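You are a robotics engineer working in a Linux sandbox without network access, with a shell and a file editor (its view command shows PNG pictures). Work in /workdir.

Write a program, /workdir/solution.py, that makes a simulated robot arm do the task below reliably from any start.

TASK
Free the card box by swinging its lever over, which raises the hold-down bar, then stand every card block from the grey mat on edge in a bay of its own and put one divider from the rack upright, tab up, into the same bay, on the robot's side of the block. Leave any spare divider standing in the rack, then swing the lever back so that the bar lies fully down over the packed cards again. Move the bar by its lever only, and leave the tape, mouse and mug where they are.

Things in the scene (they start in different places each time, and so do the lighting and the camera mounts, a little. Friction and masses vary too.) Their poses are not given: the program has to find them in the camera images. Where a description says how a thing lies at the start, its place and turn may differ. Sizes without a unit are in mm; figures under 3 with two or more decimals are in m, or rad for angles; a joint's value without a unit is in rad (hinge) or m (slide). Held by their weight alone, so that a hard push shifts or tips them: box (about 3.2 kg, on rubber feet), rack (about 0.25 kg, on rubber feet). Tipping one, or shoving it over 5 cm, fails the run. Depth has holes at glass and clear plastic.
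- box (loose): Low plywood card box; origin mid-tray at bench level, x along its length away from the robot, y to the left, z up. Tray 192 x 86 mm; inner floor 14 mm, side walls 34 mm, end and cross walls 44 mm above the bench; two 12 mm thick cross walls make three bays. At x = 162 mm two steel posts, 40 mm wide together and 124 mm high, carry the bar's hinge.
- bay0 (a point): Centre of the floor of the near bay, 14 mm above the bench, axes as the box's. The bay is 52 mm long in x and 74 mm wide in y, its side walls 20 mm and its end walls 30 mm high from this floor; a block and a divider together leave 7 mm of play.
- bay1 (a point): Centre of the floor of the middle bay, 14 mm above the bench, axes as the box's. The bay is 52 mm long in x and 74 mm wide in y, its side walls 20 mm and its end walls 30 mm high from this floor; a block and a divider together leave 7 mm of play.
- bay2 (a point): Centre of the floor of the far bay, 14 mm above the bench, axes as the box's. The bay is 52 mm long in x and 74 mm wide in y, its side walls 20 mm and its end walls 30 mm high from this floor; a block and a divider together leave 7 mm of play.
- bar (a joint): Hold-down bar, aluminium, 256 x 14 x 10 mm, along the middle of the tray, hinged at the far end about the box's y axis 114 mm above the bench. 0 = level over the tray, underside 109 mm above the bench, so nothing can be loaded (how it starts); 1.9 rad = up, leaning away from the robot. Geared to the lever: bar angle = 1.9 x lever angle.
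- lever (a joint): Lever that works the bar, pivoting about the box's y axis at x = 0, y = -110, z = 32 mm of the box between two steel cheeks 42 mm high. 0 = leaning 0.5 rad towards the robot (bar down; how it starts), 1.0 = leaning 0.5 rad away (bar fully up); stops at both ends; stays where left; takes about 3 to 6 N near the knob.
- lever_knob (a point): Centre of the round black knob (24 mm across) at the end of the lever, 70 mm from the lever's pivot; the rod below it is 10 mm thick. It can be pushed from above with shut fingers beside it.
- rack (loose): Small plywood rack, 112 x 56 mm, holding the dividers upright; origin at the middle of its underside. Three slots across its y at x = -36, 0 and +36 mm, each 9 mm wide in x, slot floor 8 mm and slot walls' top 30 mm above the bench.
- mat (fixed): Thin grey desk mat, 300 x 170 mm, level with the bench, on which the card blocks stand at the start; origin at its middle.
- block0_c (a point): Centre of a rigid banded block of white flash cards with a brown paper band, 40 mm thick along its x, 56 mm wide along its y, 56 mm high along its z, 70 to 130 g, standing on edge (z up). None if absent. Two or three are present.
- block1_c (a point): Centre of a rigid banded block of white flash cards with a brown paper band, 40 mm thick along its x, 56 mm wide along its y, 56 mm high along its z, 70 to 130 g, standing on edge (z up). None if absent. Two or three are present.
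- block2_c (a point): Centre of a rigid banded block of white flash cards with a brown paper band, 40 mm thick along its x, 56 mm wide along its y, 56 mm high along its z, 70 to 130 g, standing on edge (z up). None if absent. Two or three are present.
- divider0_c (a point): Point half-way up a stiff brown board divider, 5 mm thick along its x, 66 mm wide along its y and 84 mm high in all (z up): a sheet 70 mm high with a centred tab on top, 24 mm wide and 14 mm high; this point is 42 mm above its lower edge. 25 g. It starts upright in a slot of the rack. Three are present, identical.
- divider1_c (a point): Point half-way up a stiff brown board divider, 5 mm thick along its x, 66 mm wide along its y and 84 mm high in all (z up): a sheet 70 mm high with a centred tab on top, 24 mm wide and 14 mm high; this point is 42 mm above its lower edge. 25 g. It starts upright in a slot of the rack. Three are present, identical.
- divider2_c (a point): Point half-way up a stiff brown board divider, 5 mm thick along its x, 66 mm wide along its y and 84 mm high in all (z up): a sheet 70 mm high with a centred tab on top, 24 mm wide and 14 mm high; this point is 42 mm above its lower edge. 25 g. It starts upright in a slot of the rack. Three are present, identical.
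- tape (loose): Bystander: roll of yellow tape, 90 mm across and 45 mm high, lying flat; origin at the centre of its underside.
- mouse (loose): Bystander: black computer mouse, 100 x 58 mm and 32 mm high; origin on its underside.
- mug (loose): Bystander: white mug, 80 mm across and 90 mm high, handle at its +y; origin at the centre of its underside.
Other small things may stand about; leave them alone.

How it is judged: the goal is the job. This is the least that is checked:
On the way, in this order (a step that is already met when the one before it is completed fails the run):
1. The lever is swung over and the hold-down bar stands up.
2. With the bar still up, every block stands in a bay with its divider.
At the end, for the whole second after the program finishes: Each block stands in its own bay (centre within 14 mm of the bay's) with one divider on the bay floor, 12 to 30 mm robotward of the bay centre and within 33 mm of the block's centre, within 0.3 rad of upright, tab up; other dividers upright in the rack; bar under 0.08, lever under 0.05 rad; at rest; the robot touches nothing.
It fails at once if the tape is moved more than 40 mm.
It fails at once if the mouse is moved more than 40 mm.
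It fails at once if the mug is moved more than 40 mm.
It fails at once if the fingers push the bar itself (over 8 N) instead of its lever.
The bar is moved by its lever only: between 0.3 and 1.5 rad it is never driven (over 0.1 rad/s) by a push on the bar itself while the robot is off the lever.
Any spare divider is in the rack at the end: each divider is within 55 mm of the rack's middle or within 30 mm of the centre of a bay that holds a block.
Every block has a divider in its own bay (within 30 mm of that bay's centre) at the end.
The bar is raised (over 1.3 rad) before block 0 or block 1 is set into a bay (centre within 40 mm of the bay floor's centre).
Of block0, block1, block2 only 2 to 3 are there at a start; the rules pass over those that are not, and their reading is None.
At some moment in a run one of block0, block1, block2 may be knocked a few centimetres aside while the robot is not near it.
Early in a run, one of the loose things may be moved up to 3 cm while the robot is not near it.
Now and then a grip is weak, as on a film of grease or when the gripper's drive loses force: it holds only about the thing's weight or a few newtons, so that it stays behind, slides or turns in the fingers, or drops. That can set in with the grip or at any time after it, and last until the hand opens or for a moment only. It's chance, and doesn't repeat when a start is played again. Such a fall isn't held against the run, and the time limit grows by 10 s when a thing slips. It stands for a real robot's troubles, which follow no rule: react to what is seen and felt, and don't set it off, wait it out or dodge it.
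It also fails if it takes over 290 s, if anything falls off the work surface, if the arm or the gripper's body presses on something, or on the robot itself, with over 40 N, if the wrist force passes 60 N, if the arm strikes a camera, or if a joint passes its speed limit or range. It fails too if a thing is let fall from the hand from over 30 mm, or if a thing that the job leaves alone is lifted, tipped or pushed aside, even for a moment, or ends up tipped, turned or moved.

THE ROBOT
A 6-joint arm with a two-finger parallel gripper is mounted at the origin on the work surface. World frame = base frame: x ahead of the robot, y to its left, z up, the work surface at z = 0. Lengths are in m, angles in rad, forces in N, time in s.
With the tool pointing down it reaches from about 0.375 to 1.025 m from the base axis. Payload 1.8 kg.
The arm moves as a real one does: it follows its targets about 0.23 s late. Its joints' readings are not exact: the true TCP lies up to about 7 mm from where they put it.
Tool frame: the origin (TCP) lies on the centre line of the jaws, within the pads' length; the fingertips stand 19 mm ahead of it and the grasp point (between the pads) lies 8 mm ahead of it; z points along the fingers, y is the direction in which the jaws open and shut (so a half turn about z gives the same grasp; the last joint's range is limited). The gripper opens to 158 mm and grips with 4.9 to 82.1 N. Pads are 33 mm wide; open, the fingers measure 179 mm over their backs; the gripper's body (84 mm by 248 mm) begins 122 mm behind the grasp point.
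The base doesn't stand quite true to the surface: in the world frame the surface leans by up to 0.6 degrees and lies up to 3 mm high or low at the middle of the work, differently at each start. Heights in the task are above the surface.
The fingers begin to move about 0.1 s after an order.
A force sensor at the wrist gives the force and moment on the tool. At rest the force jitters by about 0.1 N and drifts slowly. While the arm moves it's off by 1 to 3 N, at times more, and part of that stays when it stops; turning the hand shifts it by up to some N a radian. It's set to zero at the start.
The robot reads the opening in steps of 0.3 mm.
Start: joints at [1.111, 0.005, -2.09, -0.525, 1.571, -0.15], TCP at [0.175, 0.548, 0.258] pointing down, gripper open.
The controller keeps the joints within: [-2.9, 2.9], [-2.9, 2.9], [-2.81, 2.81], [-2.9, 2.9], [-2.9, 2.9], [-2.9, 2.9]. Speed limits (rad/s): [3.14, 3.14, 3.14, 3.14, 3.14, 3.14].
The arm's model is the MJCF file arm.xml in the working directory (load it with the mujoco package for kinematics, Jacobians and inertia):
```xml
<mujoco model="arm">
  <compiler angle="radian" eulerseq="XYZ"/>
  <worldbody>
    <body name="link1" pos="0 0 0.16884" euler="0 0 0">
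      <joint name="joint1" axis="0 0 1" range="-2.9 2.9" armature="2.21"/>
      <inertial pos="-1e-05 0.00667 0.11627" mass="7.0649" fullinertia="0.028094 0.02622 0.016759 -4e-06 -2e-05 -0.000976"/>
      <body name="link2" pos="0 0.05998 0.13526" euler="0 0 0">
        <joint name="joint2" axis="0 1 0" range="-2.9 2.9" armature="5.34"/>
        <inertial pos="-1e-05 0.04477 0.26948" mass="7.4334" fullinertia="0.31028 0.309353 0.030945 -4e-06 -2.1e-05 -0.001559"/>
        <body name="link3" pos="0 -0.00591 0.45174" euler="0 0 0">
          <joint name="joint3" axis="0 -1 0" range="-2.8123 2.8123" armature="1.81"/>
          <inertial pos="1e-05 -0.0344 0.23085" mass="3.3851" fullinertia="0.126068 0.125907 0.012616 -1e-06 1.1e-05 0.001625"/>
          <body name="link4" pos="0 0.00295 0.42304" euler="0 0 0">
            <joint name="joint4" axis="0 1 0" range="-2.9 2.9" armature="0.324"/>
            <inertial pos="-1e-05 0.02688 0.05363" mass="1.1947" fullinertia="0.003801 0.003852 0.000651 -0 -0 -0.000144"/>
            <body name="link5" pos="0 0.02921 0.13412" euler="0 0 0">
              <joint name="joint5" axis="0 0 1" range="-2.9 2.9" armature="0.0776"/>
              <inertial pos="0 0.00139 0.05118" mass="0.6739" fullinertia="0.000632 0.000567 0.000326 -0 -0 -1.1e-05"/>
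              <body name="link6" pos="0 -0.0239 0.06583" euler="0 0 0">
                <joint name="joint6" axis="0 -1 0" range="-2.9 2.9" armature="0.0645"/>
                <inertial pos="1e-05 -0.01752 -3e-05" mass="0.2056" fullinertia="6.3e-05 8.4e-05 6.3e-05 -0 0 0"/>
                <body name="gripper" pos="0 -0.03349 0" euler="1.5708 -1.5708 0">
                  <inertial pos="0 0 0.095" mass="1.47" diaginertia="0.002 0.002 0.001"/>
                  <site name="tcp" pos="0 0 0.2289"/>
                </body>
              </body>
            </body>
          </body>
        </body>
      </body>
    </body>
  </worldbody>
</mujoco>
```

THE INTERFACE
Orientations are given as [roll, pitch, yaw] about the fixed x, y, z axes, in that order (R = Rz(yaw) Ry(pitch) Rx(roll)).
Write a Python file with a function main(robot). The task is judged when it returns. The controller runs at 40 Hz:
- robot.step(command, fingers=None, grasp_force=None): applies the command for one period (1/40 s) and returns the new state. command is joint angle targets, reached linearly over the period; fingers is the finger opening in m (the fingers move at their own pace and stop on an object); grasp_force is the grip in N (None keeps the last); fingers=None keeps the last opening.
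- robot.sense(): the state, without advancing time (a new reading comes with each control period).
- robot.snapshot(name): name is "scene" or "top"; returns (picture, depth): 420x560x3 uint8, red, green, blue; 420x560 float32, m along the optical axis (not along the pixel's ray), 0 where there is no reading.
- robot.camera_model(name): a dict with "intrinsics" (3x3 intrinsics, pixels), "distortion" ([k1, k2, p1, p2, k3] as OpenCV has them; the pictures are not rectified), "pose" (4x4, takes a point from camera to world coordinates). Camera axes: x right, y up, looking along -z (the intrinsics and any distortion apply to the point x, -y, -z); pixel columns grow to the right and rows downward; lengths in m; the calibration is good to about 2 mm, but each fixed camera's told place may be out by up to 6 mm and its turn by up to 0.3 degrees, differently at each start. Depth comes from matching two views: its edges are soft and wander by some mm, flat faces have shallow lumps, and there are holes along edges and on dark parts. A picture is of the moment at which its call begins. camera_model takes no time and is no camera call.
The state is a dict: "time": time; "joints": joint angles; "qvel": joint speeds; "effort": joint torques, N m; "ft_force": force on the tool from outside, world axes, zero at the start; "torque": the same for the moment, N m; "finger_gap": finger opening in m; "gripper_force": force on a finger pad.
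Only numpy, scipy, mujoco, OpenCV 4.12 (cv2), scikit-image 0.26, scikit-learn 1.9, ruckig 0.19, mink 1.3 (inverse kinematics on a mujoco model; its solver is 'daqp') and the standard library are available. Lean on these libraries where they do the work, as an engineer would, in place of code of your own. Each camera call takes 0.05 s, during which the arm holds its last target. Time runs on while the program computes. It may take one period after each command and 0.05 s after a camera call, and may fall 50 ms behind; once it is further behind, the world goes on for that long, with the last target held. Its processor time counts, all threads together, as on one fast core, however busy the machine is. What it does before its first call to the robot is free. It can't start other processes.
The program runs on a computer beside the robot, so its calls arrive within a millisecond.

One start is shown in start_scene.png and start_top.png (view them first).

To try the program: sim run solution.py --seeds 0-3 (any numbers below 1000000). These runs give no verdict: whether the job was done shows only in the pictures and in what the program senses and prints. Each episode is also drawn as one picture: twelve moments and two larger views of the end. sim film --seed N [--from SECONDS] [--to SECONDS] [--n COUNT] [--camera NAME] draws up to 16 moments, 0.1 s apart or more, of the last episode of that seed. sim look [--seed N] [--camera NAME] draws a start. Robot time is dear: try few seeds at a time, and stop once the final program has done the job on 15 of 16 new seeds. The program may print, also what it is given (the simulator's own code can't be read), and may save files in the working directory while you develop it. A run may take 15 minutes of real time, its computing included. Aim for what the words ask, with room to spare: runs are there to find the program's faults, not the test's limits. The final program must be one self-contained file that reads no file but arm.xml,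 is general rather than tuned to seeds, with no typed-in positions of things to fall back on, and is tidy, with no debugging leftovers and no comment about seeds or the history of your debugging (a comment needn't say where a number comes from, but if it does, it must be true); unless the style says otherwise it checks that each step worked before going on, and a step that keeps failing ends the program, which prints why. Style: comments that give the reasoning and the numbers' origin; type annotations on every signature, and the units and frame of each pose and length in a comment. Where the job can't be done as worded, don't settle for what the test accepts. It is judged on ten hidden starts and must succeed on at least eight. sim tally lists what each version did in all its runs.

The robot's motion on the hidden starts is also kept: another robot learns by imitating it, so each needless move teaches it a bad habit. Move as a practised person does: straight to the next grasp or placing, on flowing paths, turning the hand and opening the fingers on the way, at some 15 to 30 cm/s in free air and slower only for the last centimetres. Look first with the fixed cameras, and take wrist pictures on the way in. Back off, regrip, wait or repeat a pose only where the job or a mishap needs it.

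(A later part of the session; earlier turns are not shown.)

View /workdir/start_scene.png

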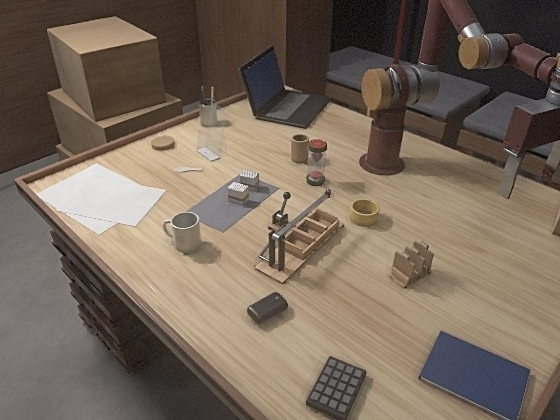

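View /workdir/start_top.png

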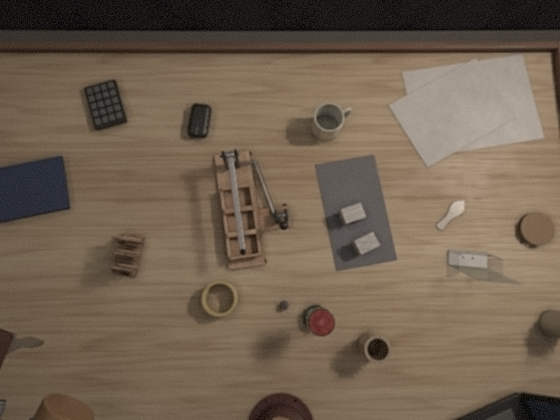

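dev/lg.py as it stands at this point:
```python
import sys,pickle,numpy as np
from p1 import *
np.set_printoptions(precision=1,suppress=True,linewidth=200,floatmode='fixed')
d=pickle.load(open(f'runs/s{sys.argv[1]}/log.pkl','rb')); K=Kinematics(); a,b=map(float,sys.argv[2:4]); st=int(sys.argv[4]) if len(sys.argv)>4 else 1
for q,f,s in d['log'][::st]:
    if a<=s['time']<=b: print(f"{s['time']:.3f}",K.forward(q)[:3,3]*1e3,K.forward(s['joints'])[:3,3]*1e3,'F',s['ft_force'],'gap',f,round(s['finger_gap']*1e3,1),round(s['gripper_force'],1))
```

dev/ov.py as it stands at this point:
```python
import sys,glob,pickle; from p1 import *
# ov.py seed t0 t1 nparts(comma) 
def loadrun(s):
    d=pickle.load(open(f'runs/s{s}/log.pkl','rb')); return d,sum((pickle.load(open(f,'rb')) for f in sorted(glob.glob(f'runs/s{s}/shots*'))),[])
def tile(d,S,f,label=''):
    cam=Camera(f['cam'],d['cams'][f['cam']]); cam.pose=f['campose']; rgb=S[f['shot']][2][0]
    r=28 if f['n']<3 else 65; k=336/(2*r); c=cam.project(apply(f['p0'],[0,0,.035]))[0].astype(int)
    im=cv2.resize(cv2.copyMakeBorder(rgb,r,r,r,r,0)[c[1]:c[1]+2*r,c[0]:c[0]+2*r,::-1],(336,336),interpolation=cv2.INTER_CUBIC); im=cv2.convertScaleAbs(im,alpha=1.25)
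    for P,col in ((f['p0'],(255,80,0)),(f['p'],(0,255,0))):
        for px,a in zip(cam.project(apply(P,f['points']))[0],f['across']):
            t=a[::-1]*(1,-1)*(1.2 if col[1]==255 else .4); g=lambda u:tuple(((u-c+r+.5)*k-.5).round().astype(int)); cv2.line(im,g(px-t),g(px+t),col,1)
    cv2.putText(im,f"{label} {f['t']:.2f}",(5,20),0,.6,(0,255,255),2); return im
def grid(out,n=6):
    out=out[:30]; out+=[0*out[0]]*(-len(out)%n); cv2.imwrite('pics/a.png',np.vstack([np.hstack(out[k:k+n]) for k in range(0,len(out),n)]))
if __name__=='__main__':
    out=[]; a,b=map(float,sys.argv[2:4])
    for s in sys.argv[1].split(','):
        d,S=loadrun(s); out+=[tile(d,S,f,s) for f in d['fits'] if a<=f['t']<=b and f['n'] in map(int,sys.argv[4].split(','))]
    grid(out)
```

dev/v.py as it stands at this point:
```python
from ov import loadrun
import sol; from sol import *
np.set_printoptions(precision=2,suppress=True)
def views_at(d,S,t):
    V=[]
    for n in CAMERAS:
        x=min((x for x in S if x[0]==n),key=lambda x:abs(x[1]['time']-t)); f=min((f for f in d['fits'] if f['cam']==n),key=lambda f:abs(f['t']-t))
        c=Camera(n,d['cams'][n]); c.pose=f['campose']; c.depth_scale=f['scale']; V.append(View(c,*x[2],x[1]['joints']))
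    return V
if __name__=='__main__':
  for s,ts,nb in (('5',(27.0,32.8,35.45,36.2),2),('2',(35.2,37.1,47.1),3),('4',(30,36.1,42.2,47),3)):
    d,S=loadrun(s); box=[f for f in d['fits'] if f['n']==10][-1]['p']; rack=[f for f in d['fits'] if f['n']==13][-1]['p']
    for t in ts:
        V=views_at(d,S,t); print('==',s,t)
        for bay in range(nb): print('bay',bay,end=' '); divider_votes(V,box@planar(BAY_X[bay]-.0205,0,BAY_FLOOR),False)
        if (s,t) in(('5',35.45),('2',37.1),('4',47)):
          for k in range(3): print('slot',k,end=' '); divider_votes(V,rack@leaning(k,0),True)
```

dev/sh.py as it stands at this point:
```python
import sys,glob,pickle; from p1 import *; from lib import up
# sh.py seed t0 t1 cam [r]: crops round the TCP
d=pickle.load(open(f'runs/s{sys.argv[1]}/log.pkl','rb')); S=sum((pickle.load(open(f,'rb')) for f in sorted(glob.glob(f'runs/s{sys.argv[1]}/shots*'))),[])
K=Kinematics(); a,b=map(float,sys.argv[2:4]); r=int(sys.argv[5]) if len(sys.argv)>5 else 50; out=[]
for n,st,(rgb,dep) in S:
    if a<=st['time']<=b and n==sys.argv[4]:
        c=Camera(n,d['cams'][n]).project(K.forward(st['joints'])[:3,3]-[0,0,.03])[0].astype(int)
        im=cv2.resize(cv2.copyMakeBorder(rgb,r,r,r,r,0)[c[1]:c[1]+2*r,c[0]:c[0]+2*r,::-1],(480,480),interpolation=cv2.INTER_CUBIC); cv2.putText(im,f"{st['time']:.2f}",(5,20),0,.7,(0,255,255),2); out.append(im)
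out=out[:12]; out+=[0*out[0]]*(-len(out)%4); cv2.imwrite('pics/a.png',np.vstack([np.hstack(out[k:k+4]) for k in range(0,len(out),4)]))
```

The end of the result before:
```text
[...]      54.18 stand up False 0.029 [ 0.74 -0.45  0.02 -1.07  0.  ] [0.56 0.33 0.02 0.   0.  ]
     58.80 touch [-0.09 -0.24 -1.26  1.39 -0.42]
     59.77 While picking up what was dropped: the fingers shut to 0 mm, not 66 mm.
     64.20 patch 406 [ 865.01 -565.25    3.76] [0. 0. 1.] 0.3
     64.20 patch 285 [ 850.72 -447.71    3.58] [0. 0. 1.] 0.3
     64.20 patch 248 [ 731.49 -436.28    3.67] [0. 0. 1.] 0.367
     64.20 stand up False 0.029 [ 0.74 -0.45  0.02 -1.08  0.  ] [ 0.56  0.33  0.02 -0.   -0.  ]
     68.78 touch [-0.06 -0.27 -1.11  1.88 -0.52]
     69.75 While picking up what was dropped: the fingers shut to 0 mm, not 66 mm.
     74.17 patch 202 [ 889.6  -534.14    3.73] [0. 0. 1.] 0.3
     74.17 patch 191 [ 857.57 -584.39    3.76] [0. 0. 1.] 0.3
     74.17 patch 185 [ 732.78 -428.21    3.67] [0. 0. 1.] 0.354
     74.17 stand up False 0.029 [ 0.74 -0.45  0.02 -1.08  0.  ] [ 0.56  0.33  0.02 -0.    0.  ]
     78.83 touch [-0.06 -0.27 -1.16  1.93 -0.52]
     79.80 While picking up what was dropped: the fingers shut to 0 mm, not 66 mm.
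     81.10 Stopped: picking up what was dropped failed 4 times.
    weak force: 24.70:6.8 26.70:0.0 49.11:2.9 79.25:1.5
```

```bash
cd /workdir; python dev/lg.py 27 35.5 41.5 6; sim film --seed 27 --from 36 --to 42 --n 12 --camera scene; python - <<'E'
import sys; sys.path.insert(0,'dev')
from ov import *
d,S=loadrun('27'); out=[]
for n,st,(rgb,dep) in S:
    if 35<st['time']<45:
        c=Camera(n,d['cams'][n]).project(np.array([.58,-.42,.06]))[0].astype(int); r=55
        im=cv2.resize(cv2.copyMakeBorder(rgb,r,r,r,r,0)[c[1]:c[1]+2*r,c[0]:c[0]+2*r,::-1],(480,480),interpolation=cv2.INTER_CUBIC); cv2.putText(im,f"{st['time']:.2f}",(5,20),0,.6,(0,255,255),2); out.append(im)
grid(out,4)
E
```

View /workdir/pics/a.png

```text
35.625 [ 537.2 -346.6  166.6] [ 530.5 -325.1  165.2] F [-2.3 -1.8  0.5] gap 0.0 63.7 38.8
35.775 [ 541.1 -358.6  166.6] [ 535.6 -335.7  164.9] F [-2.5 -0.5 -0.9] gap 0.0 63.7 38.8
35.925 [ 545.0 -370.5  166.5] [ 540.7 -346.4  164.6] F [-2.1 -0.9  1.0] gap 0.0 63.7 38.8
36.075 [ 548.8 -382.4  166.4] [ 545.2 -358.7  164.4] F [-2.2 -1.6 -0.2] gap 0.0 63.7 38.8
36.275 [ 553.9 -398.2  166.3] [ 551.3 -374.9  164.4] F [-1.9  1.8 -0.7] gap 0.0 63.7 38.8
36.525 [ 558.7 -412.8  166.0] [ 559.7 -396.2  163.2] F [-1.0 -2.5 -1.7] gap 0.0 63.7 38.8
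36.675 [ 543.5 -408.8  150.1] [ 563.6 -405.5  162.7] F [-0.4 -1.3  0.4] gap 0.0 63.7 38.8
36.825 [ 542.6 -408.8  142.4] [ 555.2 -405.7  151.5] F [-2.7 -1.5  0.2] gap 0.0 63.7 38.8
36.975 [ 543.1 -409.5  129.3] [ 548.3 -405.1  142.5] F [-2.7 -0.1  1.0] gap 0.0 63.7 38.8
37.125 [ 543.6 -410.1  116.4] [ 546.1 -408.4  134.6] F [-2.3 -0.3  1.4] gap 0.0 63.7 38.8
37.275 [ 544.0 -410.5  106.2] [ 543.4 -408.9  121.8] F [-2.0 -0.0  0.7] gap 0.0 63.7 38.8
37.425 [ 544.4 -410.8   97.4] [ 544.4 -410.6  110.7] F [-3.1 -0.1  1.7] gap 0.0 63.7 38.8
37.575 [ 544.7 -411.1   89.5] [ 545.1 -411.3  101.2] F [-2.0 -1.0  1.3] gap 0.0 63.7 38.8
37.725 [ 545.3 -411.5   74.7] [ 547.0 -412.7   92.4] F [ 0.2 -1.7  0.9] gap 0.0 63.7 38.8
37.875 [ 545.6 -411.7   66.3] [ 546.7 -412.6   79.7] F [-1.8 -0.2  0.6] gap 0.0 63.7 38.8
38.025 [ 545.6 -411.7   65.5] [ 547.3 -413.0   70.5] F [-2.5  0.7  0.5] gap 0.0 63.7 38.8
38.175 [ 545.6 -411.7   64.9] [ 547.2 -413.1   67.4] F [-2.1 -0.7  0.9] gap 0.0 63.7 38.8
38.325 [ 545.6 -411.7   64.6] [ 546.9 -412.9   66.1] F [-2.2 -0.0  1.0] gap 0.0 63.7 38.8
38.475 [ 543.0 -409.8   64.2] [ 546.8 -412.8   65.4] F [-2.0 -0.1  1.1] gap 0.084 63.7 38.8
38.725 [ 545.6 -411.7   64.0] [ 543.0 -409.8   59.8] F [-4.8  1.9  0.2] gap 0.084 82.9 0.0
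38.875 [ 548.9 -414.1   65.3] [ 547.5 -413.4   65.1] F [-1.7 -0.2  2.2] gap 0.084 83.8 0.0
39.025 [ 556.0 -419.2   79.0] [ 548.6 -413.9   66.6] F [-0.8 -0.3 -1.2] gap 0.084 83.8 0.0
39.175 [ 563.0 -424.6   98.6] [ 550.3 -414.5   69.0] F [-2.3 -0.2 -1.4] gap 0.084 83.8 0.0
39.325 [ 563.1 -424.7  101.0] [ 559.8 -422.1   86.0] F [-1.6 -1.3  0.2] gap 0.084 83.8 0.0
39.475 [ 563.3 -424.9  100.0] [ 564.2 -425.6   98.3] F [-1.3 -0.8  0.8] gap 0.084 83.8 0.0
39.625 [ 563.4 -425.0  100.1] [ 563.7 -424.8   98.9] F [-2.5 -1.2 -0.6] gap 0.084 83.8 0.0
39.775 [ 563.5 -425.1  100.2] [ 563.7 -424.9   99.7] F [-2.4 -0.9 -0.9] gap 0.084 83.8 0.0
39.925 [ 563.5 -425.1  100.3] [ 563.4 -424.7   99.8] F [-2.2  0.3  0.4] gap 0.084 83.8 0.0
40.075 [ 563.6 -425.2  100.4] [ 563.4 -424.6  100.1] F [-1.4 -0.1 -0.3] gap 0.084 83.8 0.0
40.225 [ 563.6 -425.3  100.5] [ 563.3 -424.7  100.3] F [-0.8 -0.0  0.5] gap 0.084 83.8 0.0
40.375 [ 563.7 -425.4  100.6] [ 563.3 -424.7  100.5] F [-1.8 -0.9 -0.5] gap 0.084 83.8 0.0
40.525 [ 563.7 -425.4  100.6] [ 563.4 -424.8  100.7] F [-1.4 -1.1 -0.1] gap 0.084 83.8 0.0
40.675 [ 563.7 -425.5  100.7] [ 563.4 -425.0  100.9] F [-1.8  0.1  0.7] gap 0.084 83.8 0.0
40.825 [ 563.7 -425.6  100.8] [ 563.5 -425.2  101.1] F [-0.9 -0.8 -0.1] gap 0.084 83.8 0.0
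40.975 [ 563.7 -425.6  100.8] [ 563.6 -425.4  101.2] F [-1.7 -1.2 -0.6] gap 0.084 83.8 0.0
41.125 [ 563.6 -425.7  100.9] [ 563.8 -425.7  101.3] F [-2.2 -0.0 -0.3] gap 0.084 83.8 0.0
41.275 [ 563.6 -425.7  100.9] [ 563.8 -426.0  101.4] F [-1.2 -0.9  1.0] gap 0.084 83.8 0.0
41.425 [ 563.6 -425.7  100.9] [ 563.1 -426.0  101.2] F [-2.2 -0.9 -0.1] gap 0.084 83.8 0.0
picture: /workdir/pics/part_2_27.png
```

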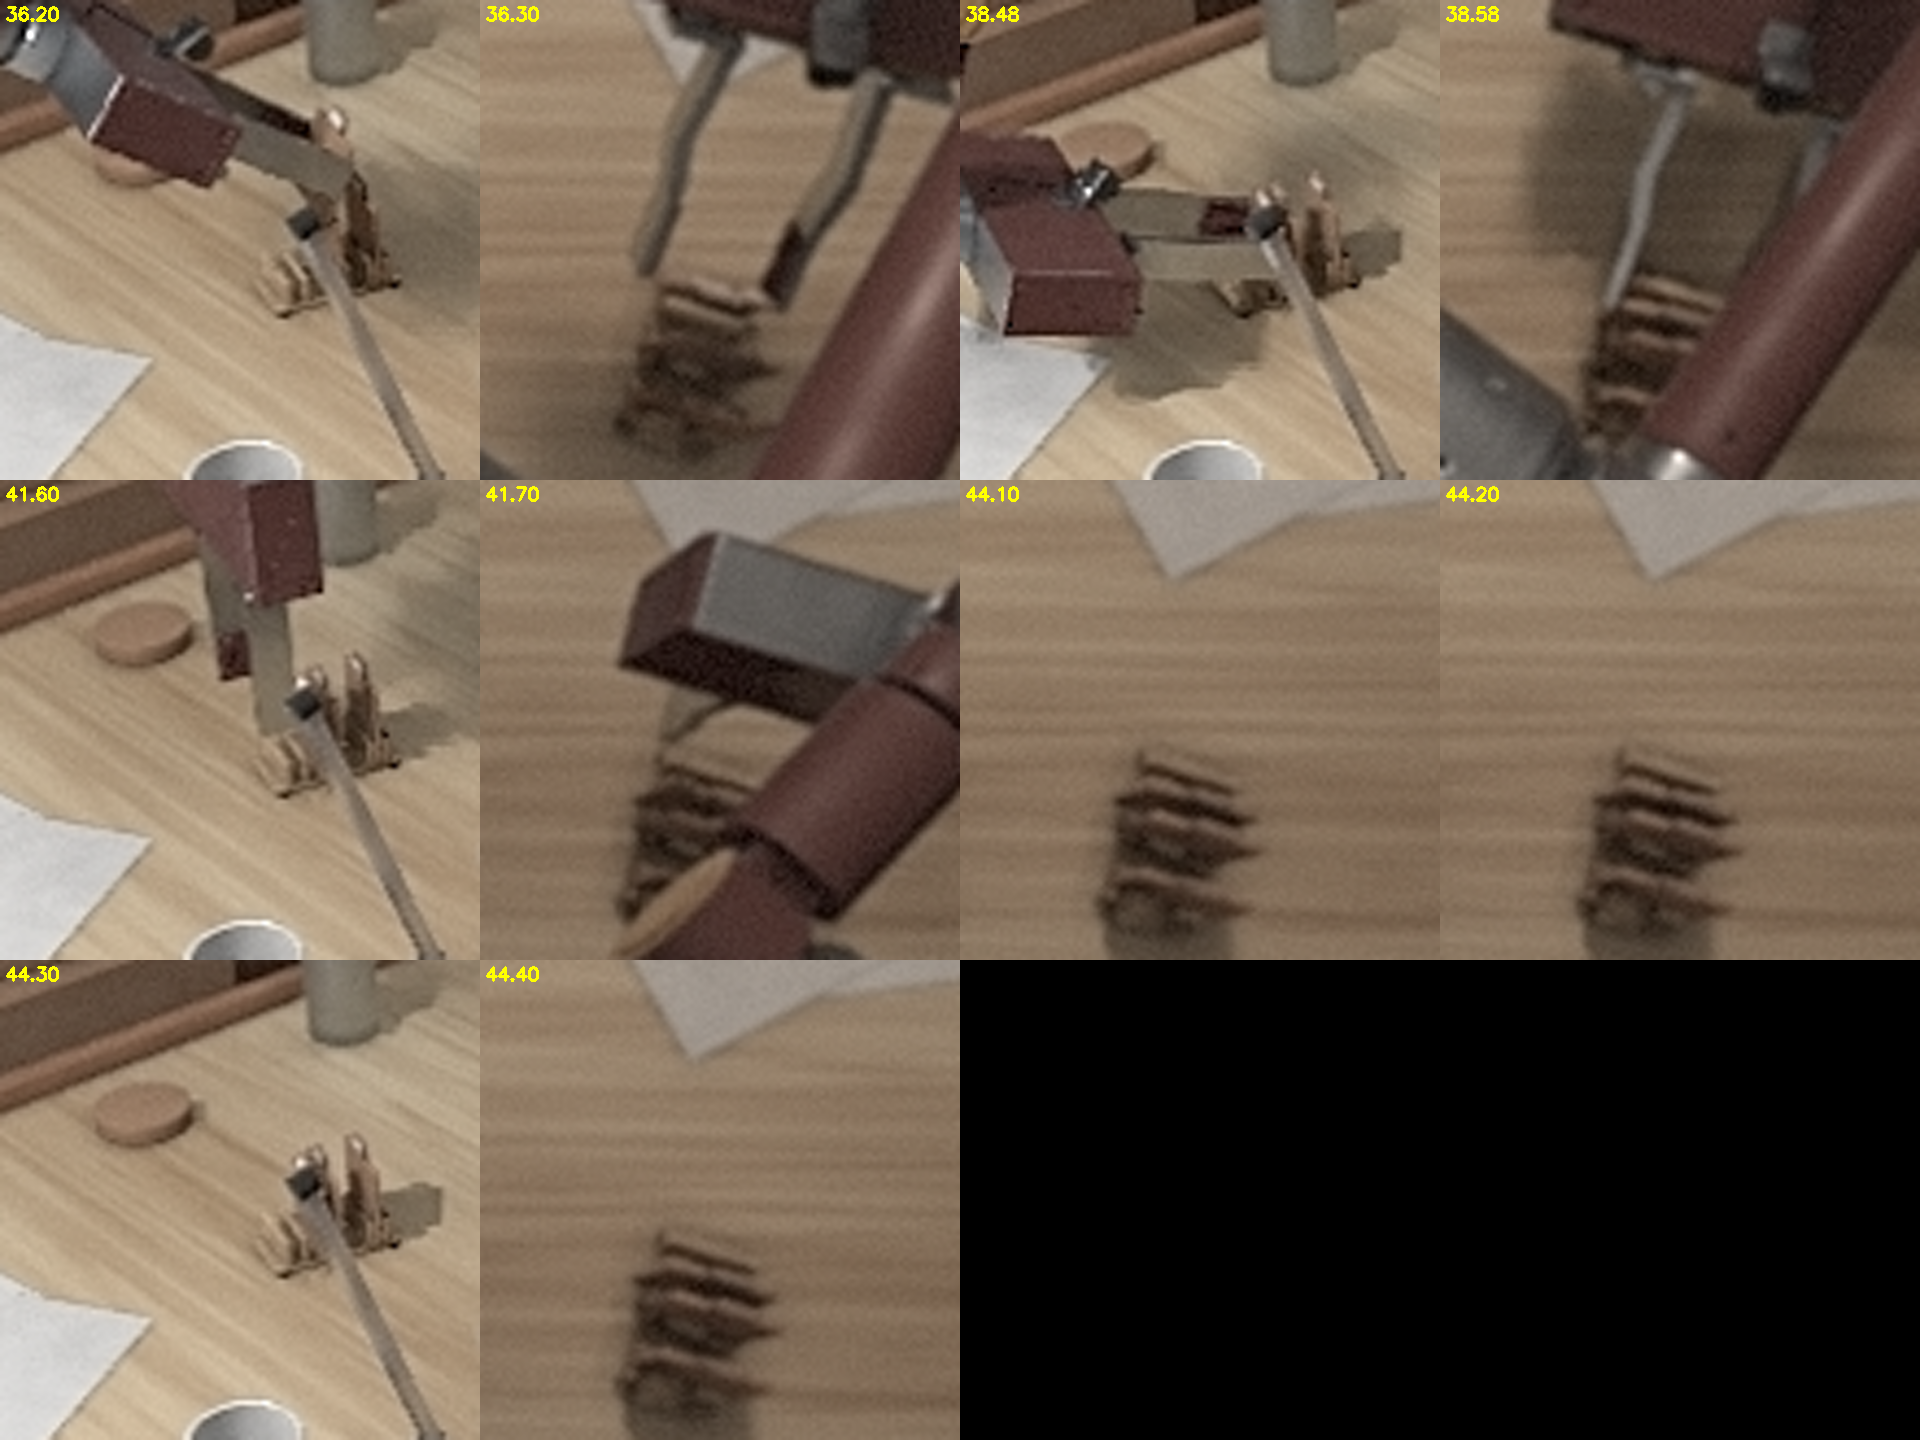

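```bash
cd /workdir; python - <<'E'
import pickle,numpy as np
np.set_printoptions(precision=2,suppress=True)
L=pickle.load(open('runs/s27/log.pkl','rb'))['log']
for q,f,s in L[::5]:
    if 35.5<s['time']<39.6: print(round(s['time'],2),q,s['joints'])
F=np.array([np.linalg.norm(s['ft_force']) for q,f,s in L]); print([(round(L[i][2]['time'],2),round(F[i])) for i in np.where(F>25)[0]])
E
grep -A150 'seed 27: ran (82' runs/all.log | grep -e ' hand ' | cut -c1-100
```

```text
35.55 [-0.6   0.59 -1.4   0.21  1.34 -0.31] [-0.59  0.48 -1.58  0.03  1.37 -0.35]
35.67 [-0.6   0.65 -1.3   0.32  1.32 -0.29] [-0.59  0.54 -1.48  0.13  1.35 -0.33]
35.8 [-0.6   0.72 -1.18  0.43  1.3  -0.27] [-0.59  0.6  -1.38  0.24  1.33 -0.31]
35.92 [-0.61  0.8  -1.06  0.55  1.29 -0.25] [-0.59  0.67 -1.27  0.35  1.32 -0.29]
36.05 [-0.61  0.88 -0.93  0.67  1.28 -0.23] [-0.6   0.74 -1.16  0.46  1.3  -0.27]
36.17 [-0.62  0.97 -0.78  0.8   1.27 -0.2 ] [-0.6   0.82 -1.03  0.58  1.29 -0.24]
36.4 [-0.63  1.19 -0.4   1.09  1.25 -0.16] [-0.61  0.98 -0.76  0.81  1.27 -0.2 ]
36.58 [-0.63  1.35 -0.1   1.27  1.25 -0.15] [-0.62  1.13 -0.51  1.    1.26 -0.17]
36.7 [-0.64  1.35 -0.16  1.27  1.24 -0.13] [-0.62  1.24 -0.31  1.14  1.25 -0.16]
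36.83 [-0.64  1.33 -0.22  1.24  1.24 -0.13] [-0.62  1.3  -0.22  1.21  1.25 -0.14]
36.95 [-0.64  1.37 -0.16  1.25  1.24 -0.13] [-0.63  1.33 -0.2   1.23  1.24 -0.13]
37.08 [-0.64  1.35 -0.22  1.21  1.24 -0.13] [-0.63  1.34 -0.19  1.24  1.24 -0.13]
37.2 [-0.64  1.4  -0.16  1.23  1.24 -0.12] [-0.63  1.36 -0.19  1.24  1.24 -0.13]
37.33 [-0.64  1.37 -0.22  1.2   1.24 -0.12] [-0.64  1.37 -0.19  1.23  1.24 -0.13]
37.45 [-0.64  1.41 -0.16  1.22  1.24 -0.12] [-0.64  1.38 -0.19  1.22  1.24 -0.12]
37.58 [-0.64  1.39 -0.22  1.18  1.24 -0.12] [-0.64  1.39 -0.19  1.21  1.24 -0.12]
37.7 [-0.64  1.44 -0.16  1.2   1.24 -0.12] [-0.64  1.4  -0.18  1.21  1.24 -0.12]
37.83 [-0.64  1.42 -0.22  1.16  1.24 -0.12] [-0.64  1.42 -0.17  1.2   1.24 -0.12]
37.95 [-0.64  1.45 -0.16  1.19  1.24 -0.12] [-0.64  1.43 -0.17  1.19  1.24 -0.12]
38.08 [-0.64  1.42 -0.22  1.16  1.24 -0.12] [-0.64  1.43 -0.17  1.18  1.24 -0.12]
38.2 [-0.64  1.45 -0.16  1.19  1.24 -0.12] [-0.64  1.43 -0.18  1.17  1.24 -0.12]
38.33 [-0.64  1.42 -0.22  1.16  1.24 -0.12] [-0.64  1.43 -0.18  1.17  1.24 -0.12]
38.45 [-0.64  1.45 -0.16  1.19  1.24 -0.12] [-0.64  1.43 -0.18  1.17  1.24 -0.12]
38.67 [-0.64  1.42 -0.22  1.15  1.24 -0.12] [-0.64  1.42 -0.23  1.15  1.24 -0.12]
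38.8 [-0.64  1.45 -0.16  1.19  1.24 -0.12] [-0.64  1.42 -0.22  1.15  1.24 -0.12]
38.92 [-0.64  1.47 -0.1   1.22  1.24 -0.12] [-0.64  1.42 -0.2   1.16  1.24 -0.12]
39.05 [-0.64  1.37 -0.26  1.11  1.25 -0.14] [-0.64  1.44 -0.16  1.18  1.24 -0.12]
39.17 [-0.64  1.26 -0.4   0.99  1.25 -0.17] [-0.64  1.43 -0.18  1.17  1.24 -0.13]
39.3 [-0.65  1.15 -0.59  0.84  1.26 -0.19] [-0.64  1.35 -0.29  1.07  1.25 -0.15]
39.42 [-0.65  1.07 -0.73  0.71  1.27 -0.22] [-0.64  1.24 -0.45  0.95  1.26 -0.17]
39.55 [-0.65  1.   -0.85  0.59  1.28 -0.24] [-0.65  1.14 -0.61  0.81  1.27 -0.2 ]
[(59.95, 38), (59.98, 47), (60.0, 57), (60.02, 58), (60.05, 57), (60.08, 57), (60.1, 56), (60.12, 55), (60.15, 54), (60.17, 50), (60.2, 46), (60.23, 40), (69.92, 39), (69.95, 47), (69.97, 57), (70.0, 58), (70.03, 56), (70.05, 57), (70.08, 56), (70.1, 55), (70.12, 53), (70.15, 50), (70.17, 45), (70.2, 40), (79.97, 40), (80.0, 48), (80.03, 57), (80.05, 58), (80.08, 58), (80.1, 58), (80.12, 57), (80.15, 56), (80.17, 54), (80.2, 51), (80.22, 47), (80.25, 41)]
      2.03 hand scene [-0.76 -1.37 -7.7 ]
      2.13 hand top [1.64 1.44 1.26]
     12.24 in hand [1.17 0.   0.13] [ 0.   -0.03  0.  ] 24 0.634 -0.0
     19.18 in hand [ 1.12 -0.    0.54] [ 0.   -0.03  0.  ] 24 0.677 0.013
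```

```bash
cd /workdir; python dev/lg.py 27 58.4 60.6 3; cd dev; cp ../solution.py sol.py; python - <<'E'
import os; os.chdir('/workdir')
from v import *
d,S=loadrun('27')
V1=views_at(d,S,30)[0]; V2=views_at(d,S,54.1)[0]; V0=View(V1.camera,*S[0][2],S[0][1]['joints'])
g=np.stack([*np.meshgrid(np.arange(.35,.95,.001),np.arange(-.65,-.05,.001)),np.zeros((600,600))],-1) if 1 else 0
H=[np.nan_to_num(v.heights(g)) for v in (V0,V1,V2)]
im=lambda h:np.clip(128+h*16000,0,255).astype(np.uint8)
cv2.imwrite('pics/a.png',np.vstack([np.hstack([im(h) for h in H]),np.hstack([im(H[0]*0),im(H[1]-H[0]),im(H[2]-H[0])])]))
E
```

View /workdir/pics/a.png

```text
58.400 [ 732.5 -449.9   26.6] [ 732.4 -450.1   32.3] F [-1.8 -0.1  0.1] gap 0.084 83.8 0.0
58.475 [ 732.5 -449.9   27.3] [ 732.1 -449.8   28.8] F [-2.9  0.5 -0.2] gap 0.084 83.8 0.0
58.550 [ 732.6 -449.9   25.4] [ 731.8 -449.6   27.1] F [-2.5  0.4 -0.9] gap 0.084 83.8 0.0
58.625 [ 732.6 -449.9   24.3] [ 732.5 -450.0   27.4] F [-2.1 -0.0 -0.1] gap 0.084 83.8 0.0
58.700 [ 732.6 -449.9   23.2] [ 732.8 -450.3   27.1] F [-1.8 -0.2 -0.1] gap 0.084 83.8 0.0
58.775 [ 732.6 -449.9   22.0] [ 732.4 -450.1   25.5] F [-2.0  0.4 -0.0] gap 0.084 83.8 0.0
58.900 [ 732.5 -450.1   25.1] [ 733.0 -450.7   25.1] F [-2.3  0.1  1.3] gap 0.0 83.8 0.3
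59.025 [ 732.4 -450.0   25.1] [ 733.4 -450.3   25.1] F [-1.8  0.4  2.8] gap 0.0 58.5 1.7
59.100 [ 732.3 -449.9   25.0] [ 733.2 -450.6   25.1] F [-2.1 -0.2  2.7] gap 0.0 36.7 1.5
59.175 [ 732.3 -449.8   25.0] [ 733.3 -450.6   25.1] F [-2.1 -0.1  3.0] gap 0.0 14.6 1.5
59.250 [ 732.2 -449.8   25.0] [ 733.4 -450.4   25.1] F [-2.1  0.2  2.9] gap 0.0 2.9 1.6
59.325 [ 732.2 -449.8   25.0] [ 733.3 -450.5   25.1] F [-2.3  0.4  3.7] gap 0.0 0.7 1.8
59.400 [ 732.2 -449.8   25.0] [ 733.2 -450.5   25.1] F [-1.6  0.0  3.2] gap 0.0 0.3 1.7
59.475 [ 732.2 -449.8   25.0] [ 733.2 -450.5   25.1] F [-1.4 -0.7  3.1] gap 0.0 0.3 1.7
59.550 [ 732.2 -449.8   25.0] [ 733.2 -450.5   25.1] F [-0.9 -0.8  3.4] gap 0.0 0.3 1.7
59.625 [ 732.2 -449.8   25.0] [ 733.2 -450.5   25.1] F [-0.7 -1.2  2.8] gap 0.0 0.3 1.7
59.700 [ 732.2 -449.8   25.0] [ 733.2 -450.5   25.1] F [ 0.1 -1.6  3.3] gap 0.0 0.3 1.7
59.775 [ 732.2 -449.8   25.0] [ 733.1 -450.5   25.1] F [ 0.6 -1.7  3.2] gap 0.0 0.3 1.7
59.850 [ 732.2 -449.8   25.0] [ 733.1 -450.4   25.1] F [ 0.7 -2.5  3.4] gap 0.028 0.3 1.9
59.925 [ 732.2 -449.8   25.0] [ 730.5 -451.8   25.0] F [-16.5   0.7  18.7] gap 0.028 6.8 10.8
60.000 [ 732.2 -449.8   25.0] [ 724.2 -455.3   25.1] F [-39.8  11.4  39.8] gap 0.028 22.1 20.5
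60.075 [ 732.2 -449.8   26.5] [ 722.3 -456.3   25.2] F [-39.8  12.1  38.9] gap 0.028 26.6 19.7
60.150 [ 732.1 -449.8   30.9] [ 721.9 -456.5   25.3] F [-38.1  10.2  36.3] gap 0.028 27.3 18.3
60.225 [ 732.1 -449.8   33.0] [ 721.8 -456.6   25.3] F [-29.9   6.1  25.8] gap 0.028 27.6 13.1
60.300 [ 732.1 -449.8   36.7] [ 728.3 -450.9   25.1] F [-0.7 -3.3  4.7] gap 0.028 27.9 5.5
60.375 [ 732.0 -449.8   48.3] [ 729.5 -446.6   25.8] F [-0.2  3.8  0.5] gap 0.028 27.9 0.0
60.450 [ 731.8 -449.8   61.2] [ 725.6 -449.6   27.6] F [-4.4 -1.5 -1.3] gap 0.028 27.9 0.0
60.525 [ 731.7 -449.8   71.8] [ 725.4 -450.3   35.6] F [-2.5 -1.3 -1.8] gap 0.028 27.9 0.0
60.600 [ 731.7 -449.8   77.2] [ 728.8 -447.5   48.0] F [-1.2  1.6 -0.1] gap 0.028 27.9 0.0
Traceback (most recent call last):
  File "<stdin>", line 2, in <module>
ModuleNotFoundError: No module named 'v'
```

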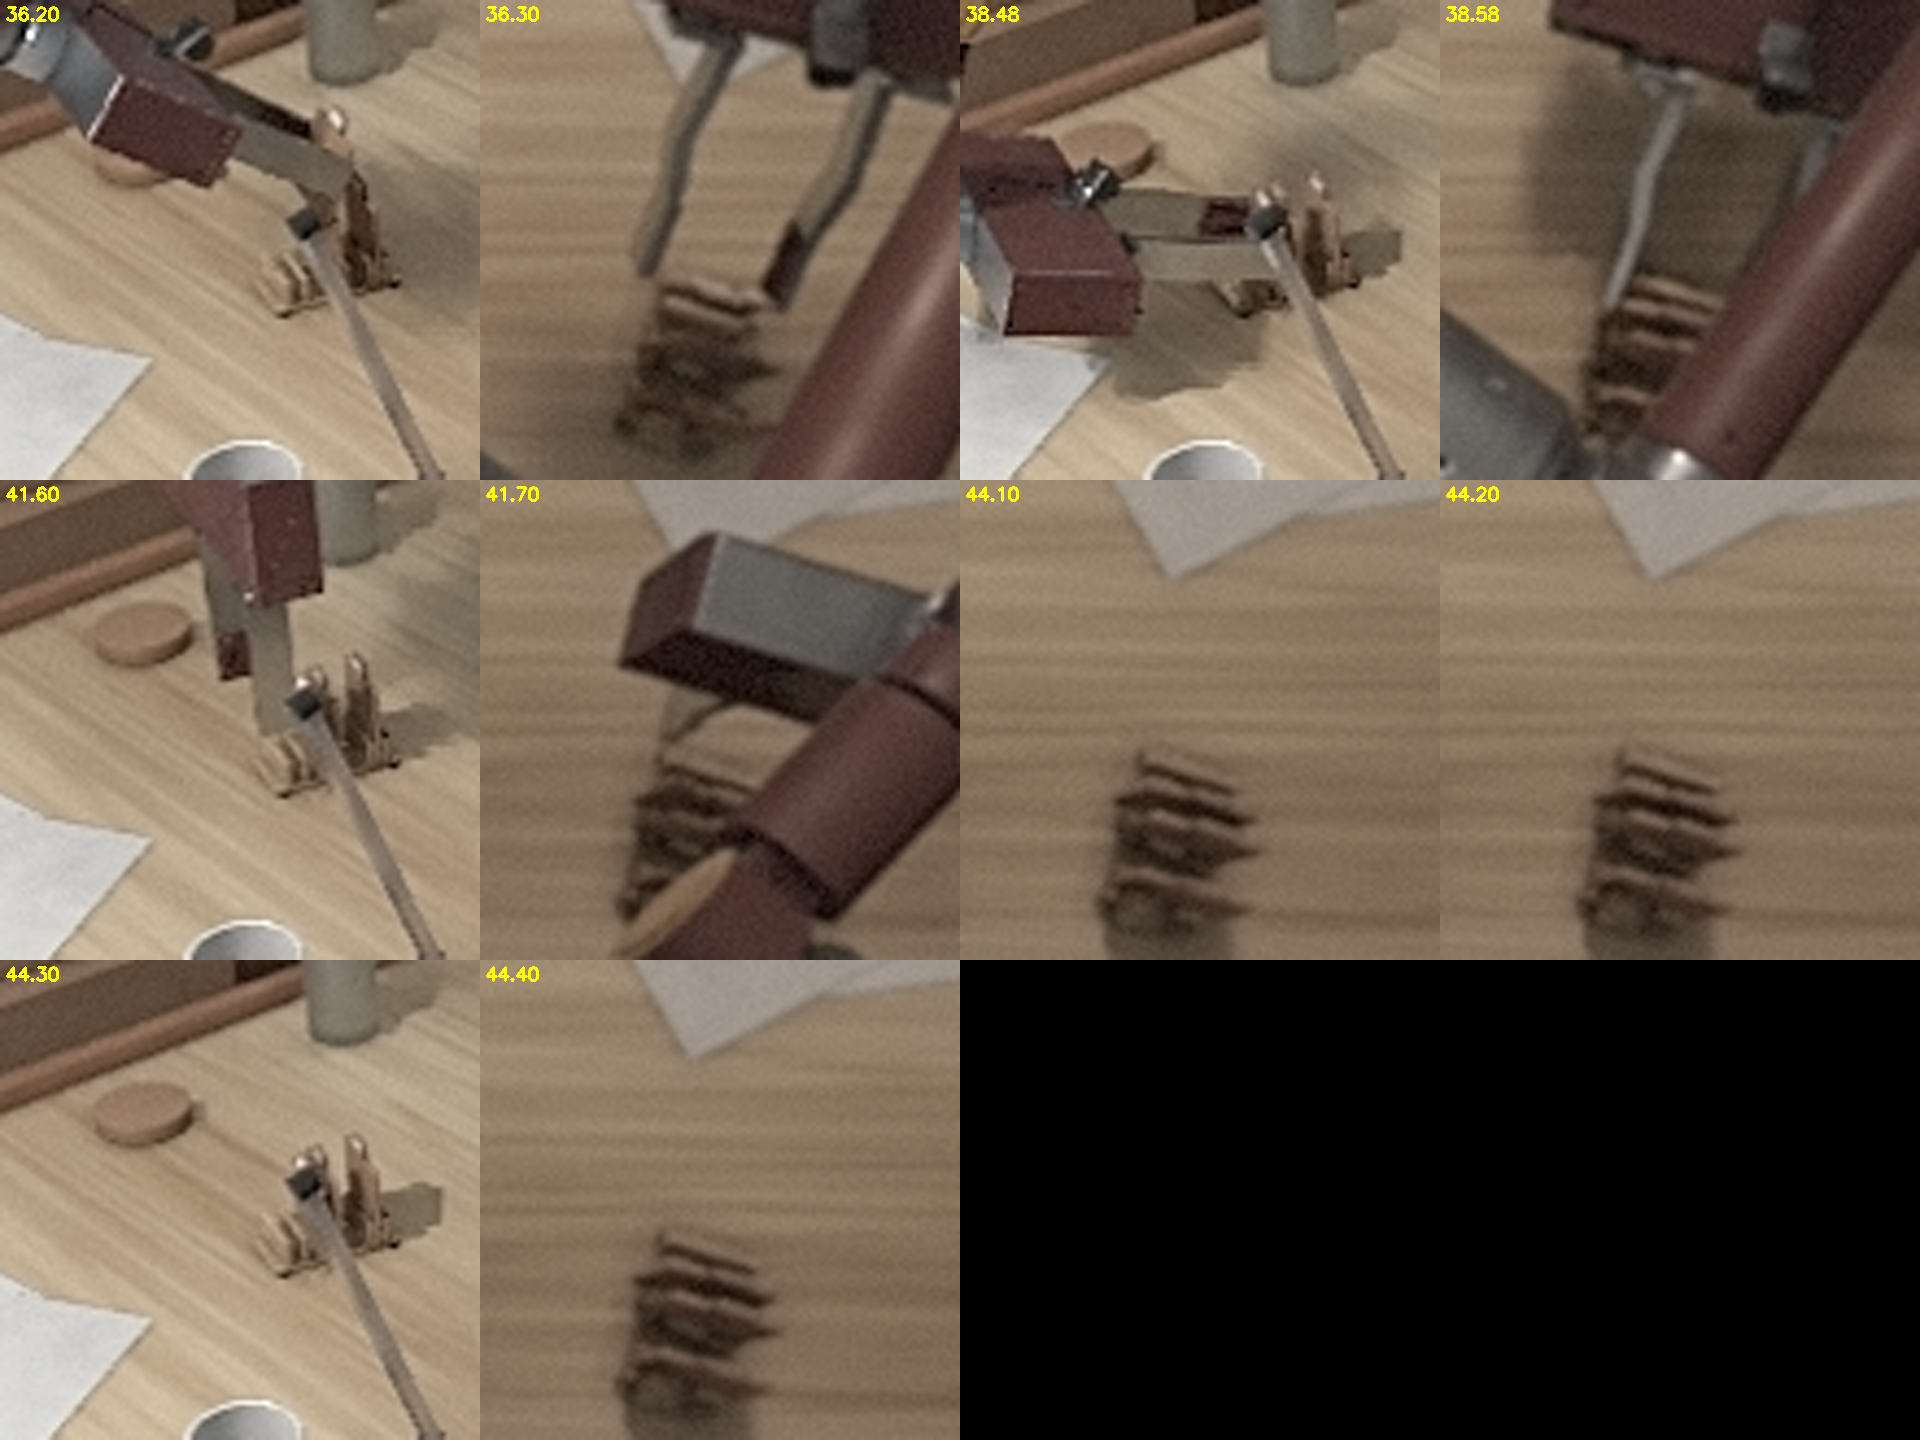

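```bash
cd /workdir; PYTHONPATH=dev python - <<'E'
from v import *
d,S=loadrun('27')
V1=views_at(d,S,30)[0]; V2=views_at(d,S,54.1)[0]; V0=View(V1.camera,*S[0][2],S[0][1]['joints'])
g=np.stack([*np.meshgrid(np.linspace(.35,.95,600),np.linspace(-.65,-.05,600)),np.zeros((600,600))],-1)
H=[np.nan_to_num(v.heights(g)) for v in (V0,V1,V2)]
im=lambda h:np.clip(128+h*16000,0,255).astype(np.uint8)
cv2.imwrite('pics/a.png',np.vstack([np.hstack([im(h) for h in H]),np.hstack([im(H[0]*0),im(H[1]-H[0]),im(H[2]-H[0])])]))
E
```

View /workdir/pics/a.png

```text
Traceback (most recent call last):
  File "<stdin>", line 1, in <module>
  File "/workdir/dev/v.py", line 1, in <module>
    from ov import loadrun
  File "/workdir/dev/ov.py", line 1, in <module>
    import sys,glob,pickle; from p1 import *
                            ^^^^^^^^^^^^^^^^
  File "/workdir/dev/p1.py", line 22, in <module>
    import cv2
ModuleNotFoundError: No module named 'cv2'
```

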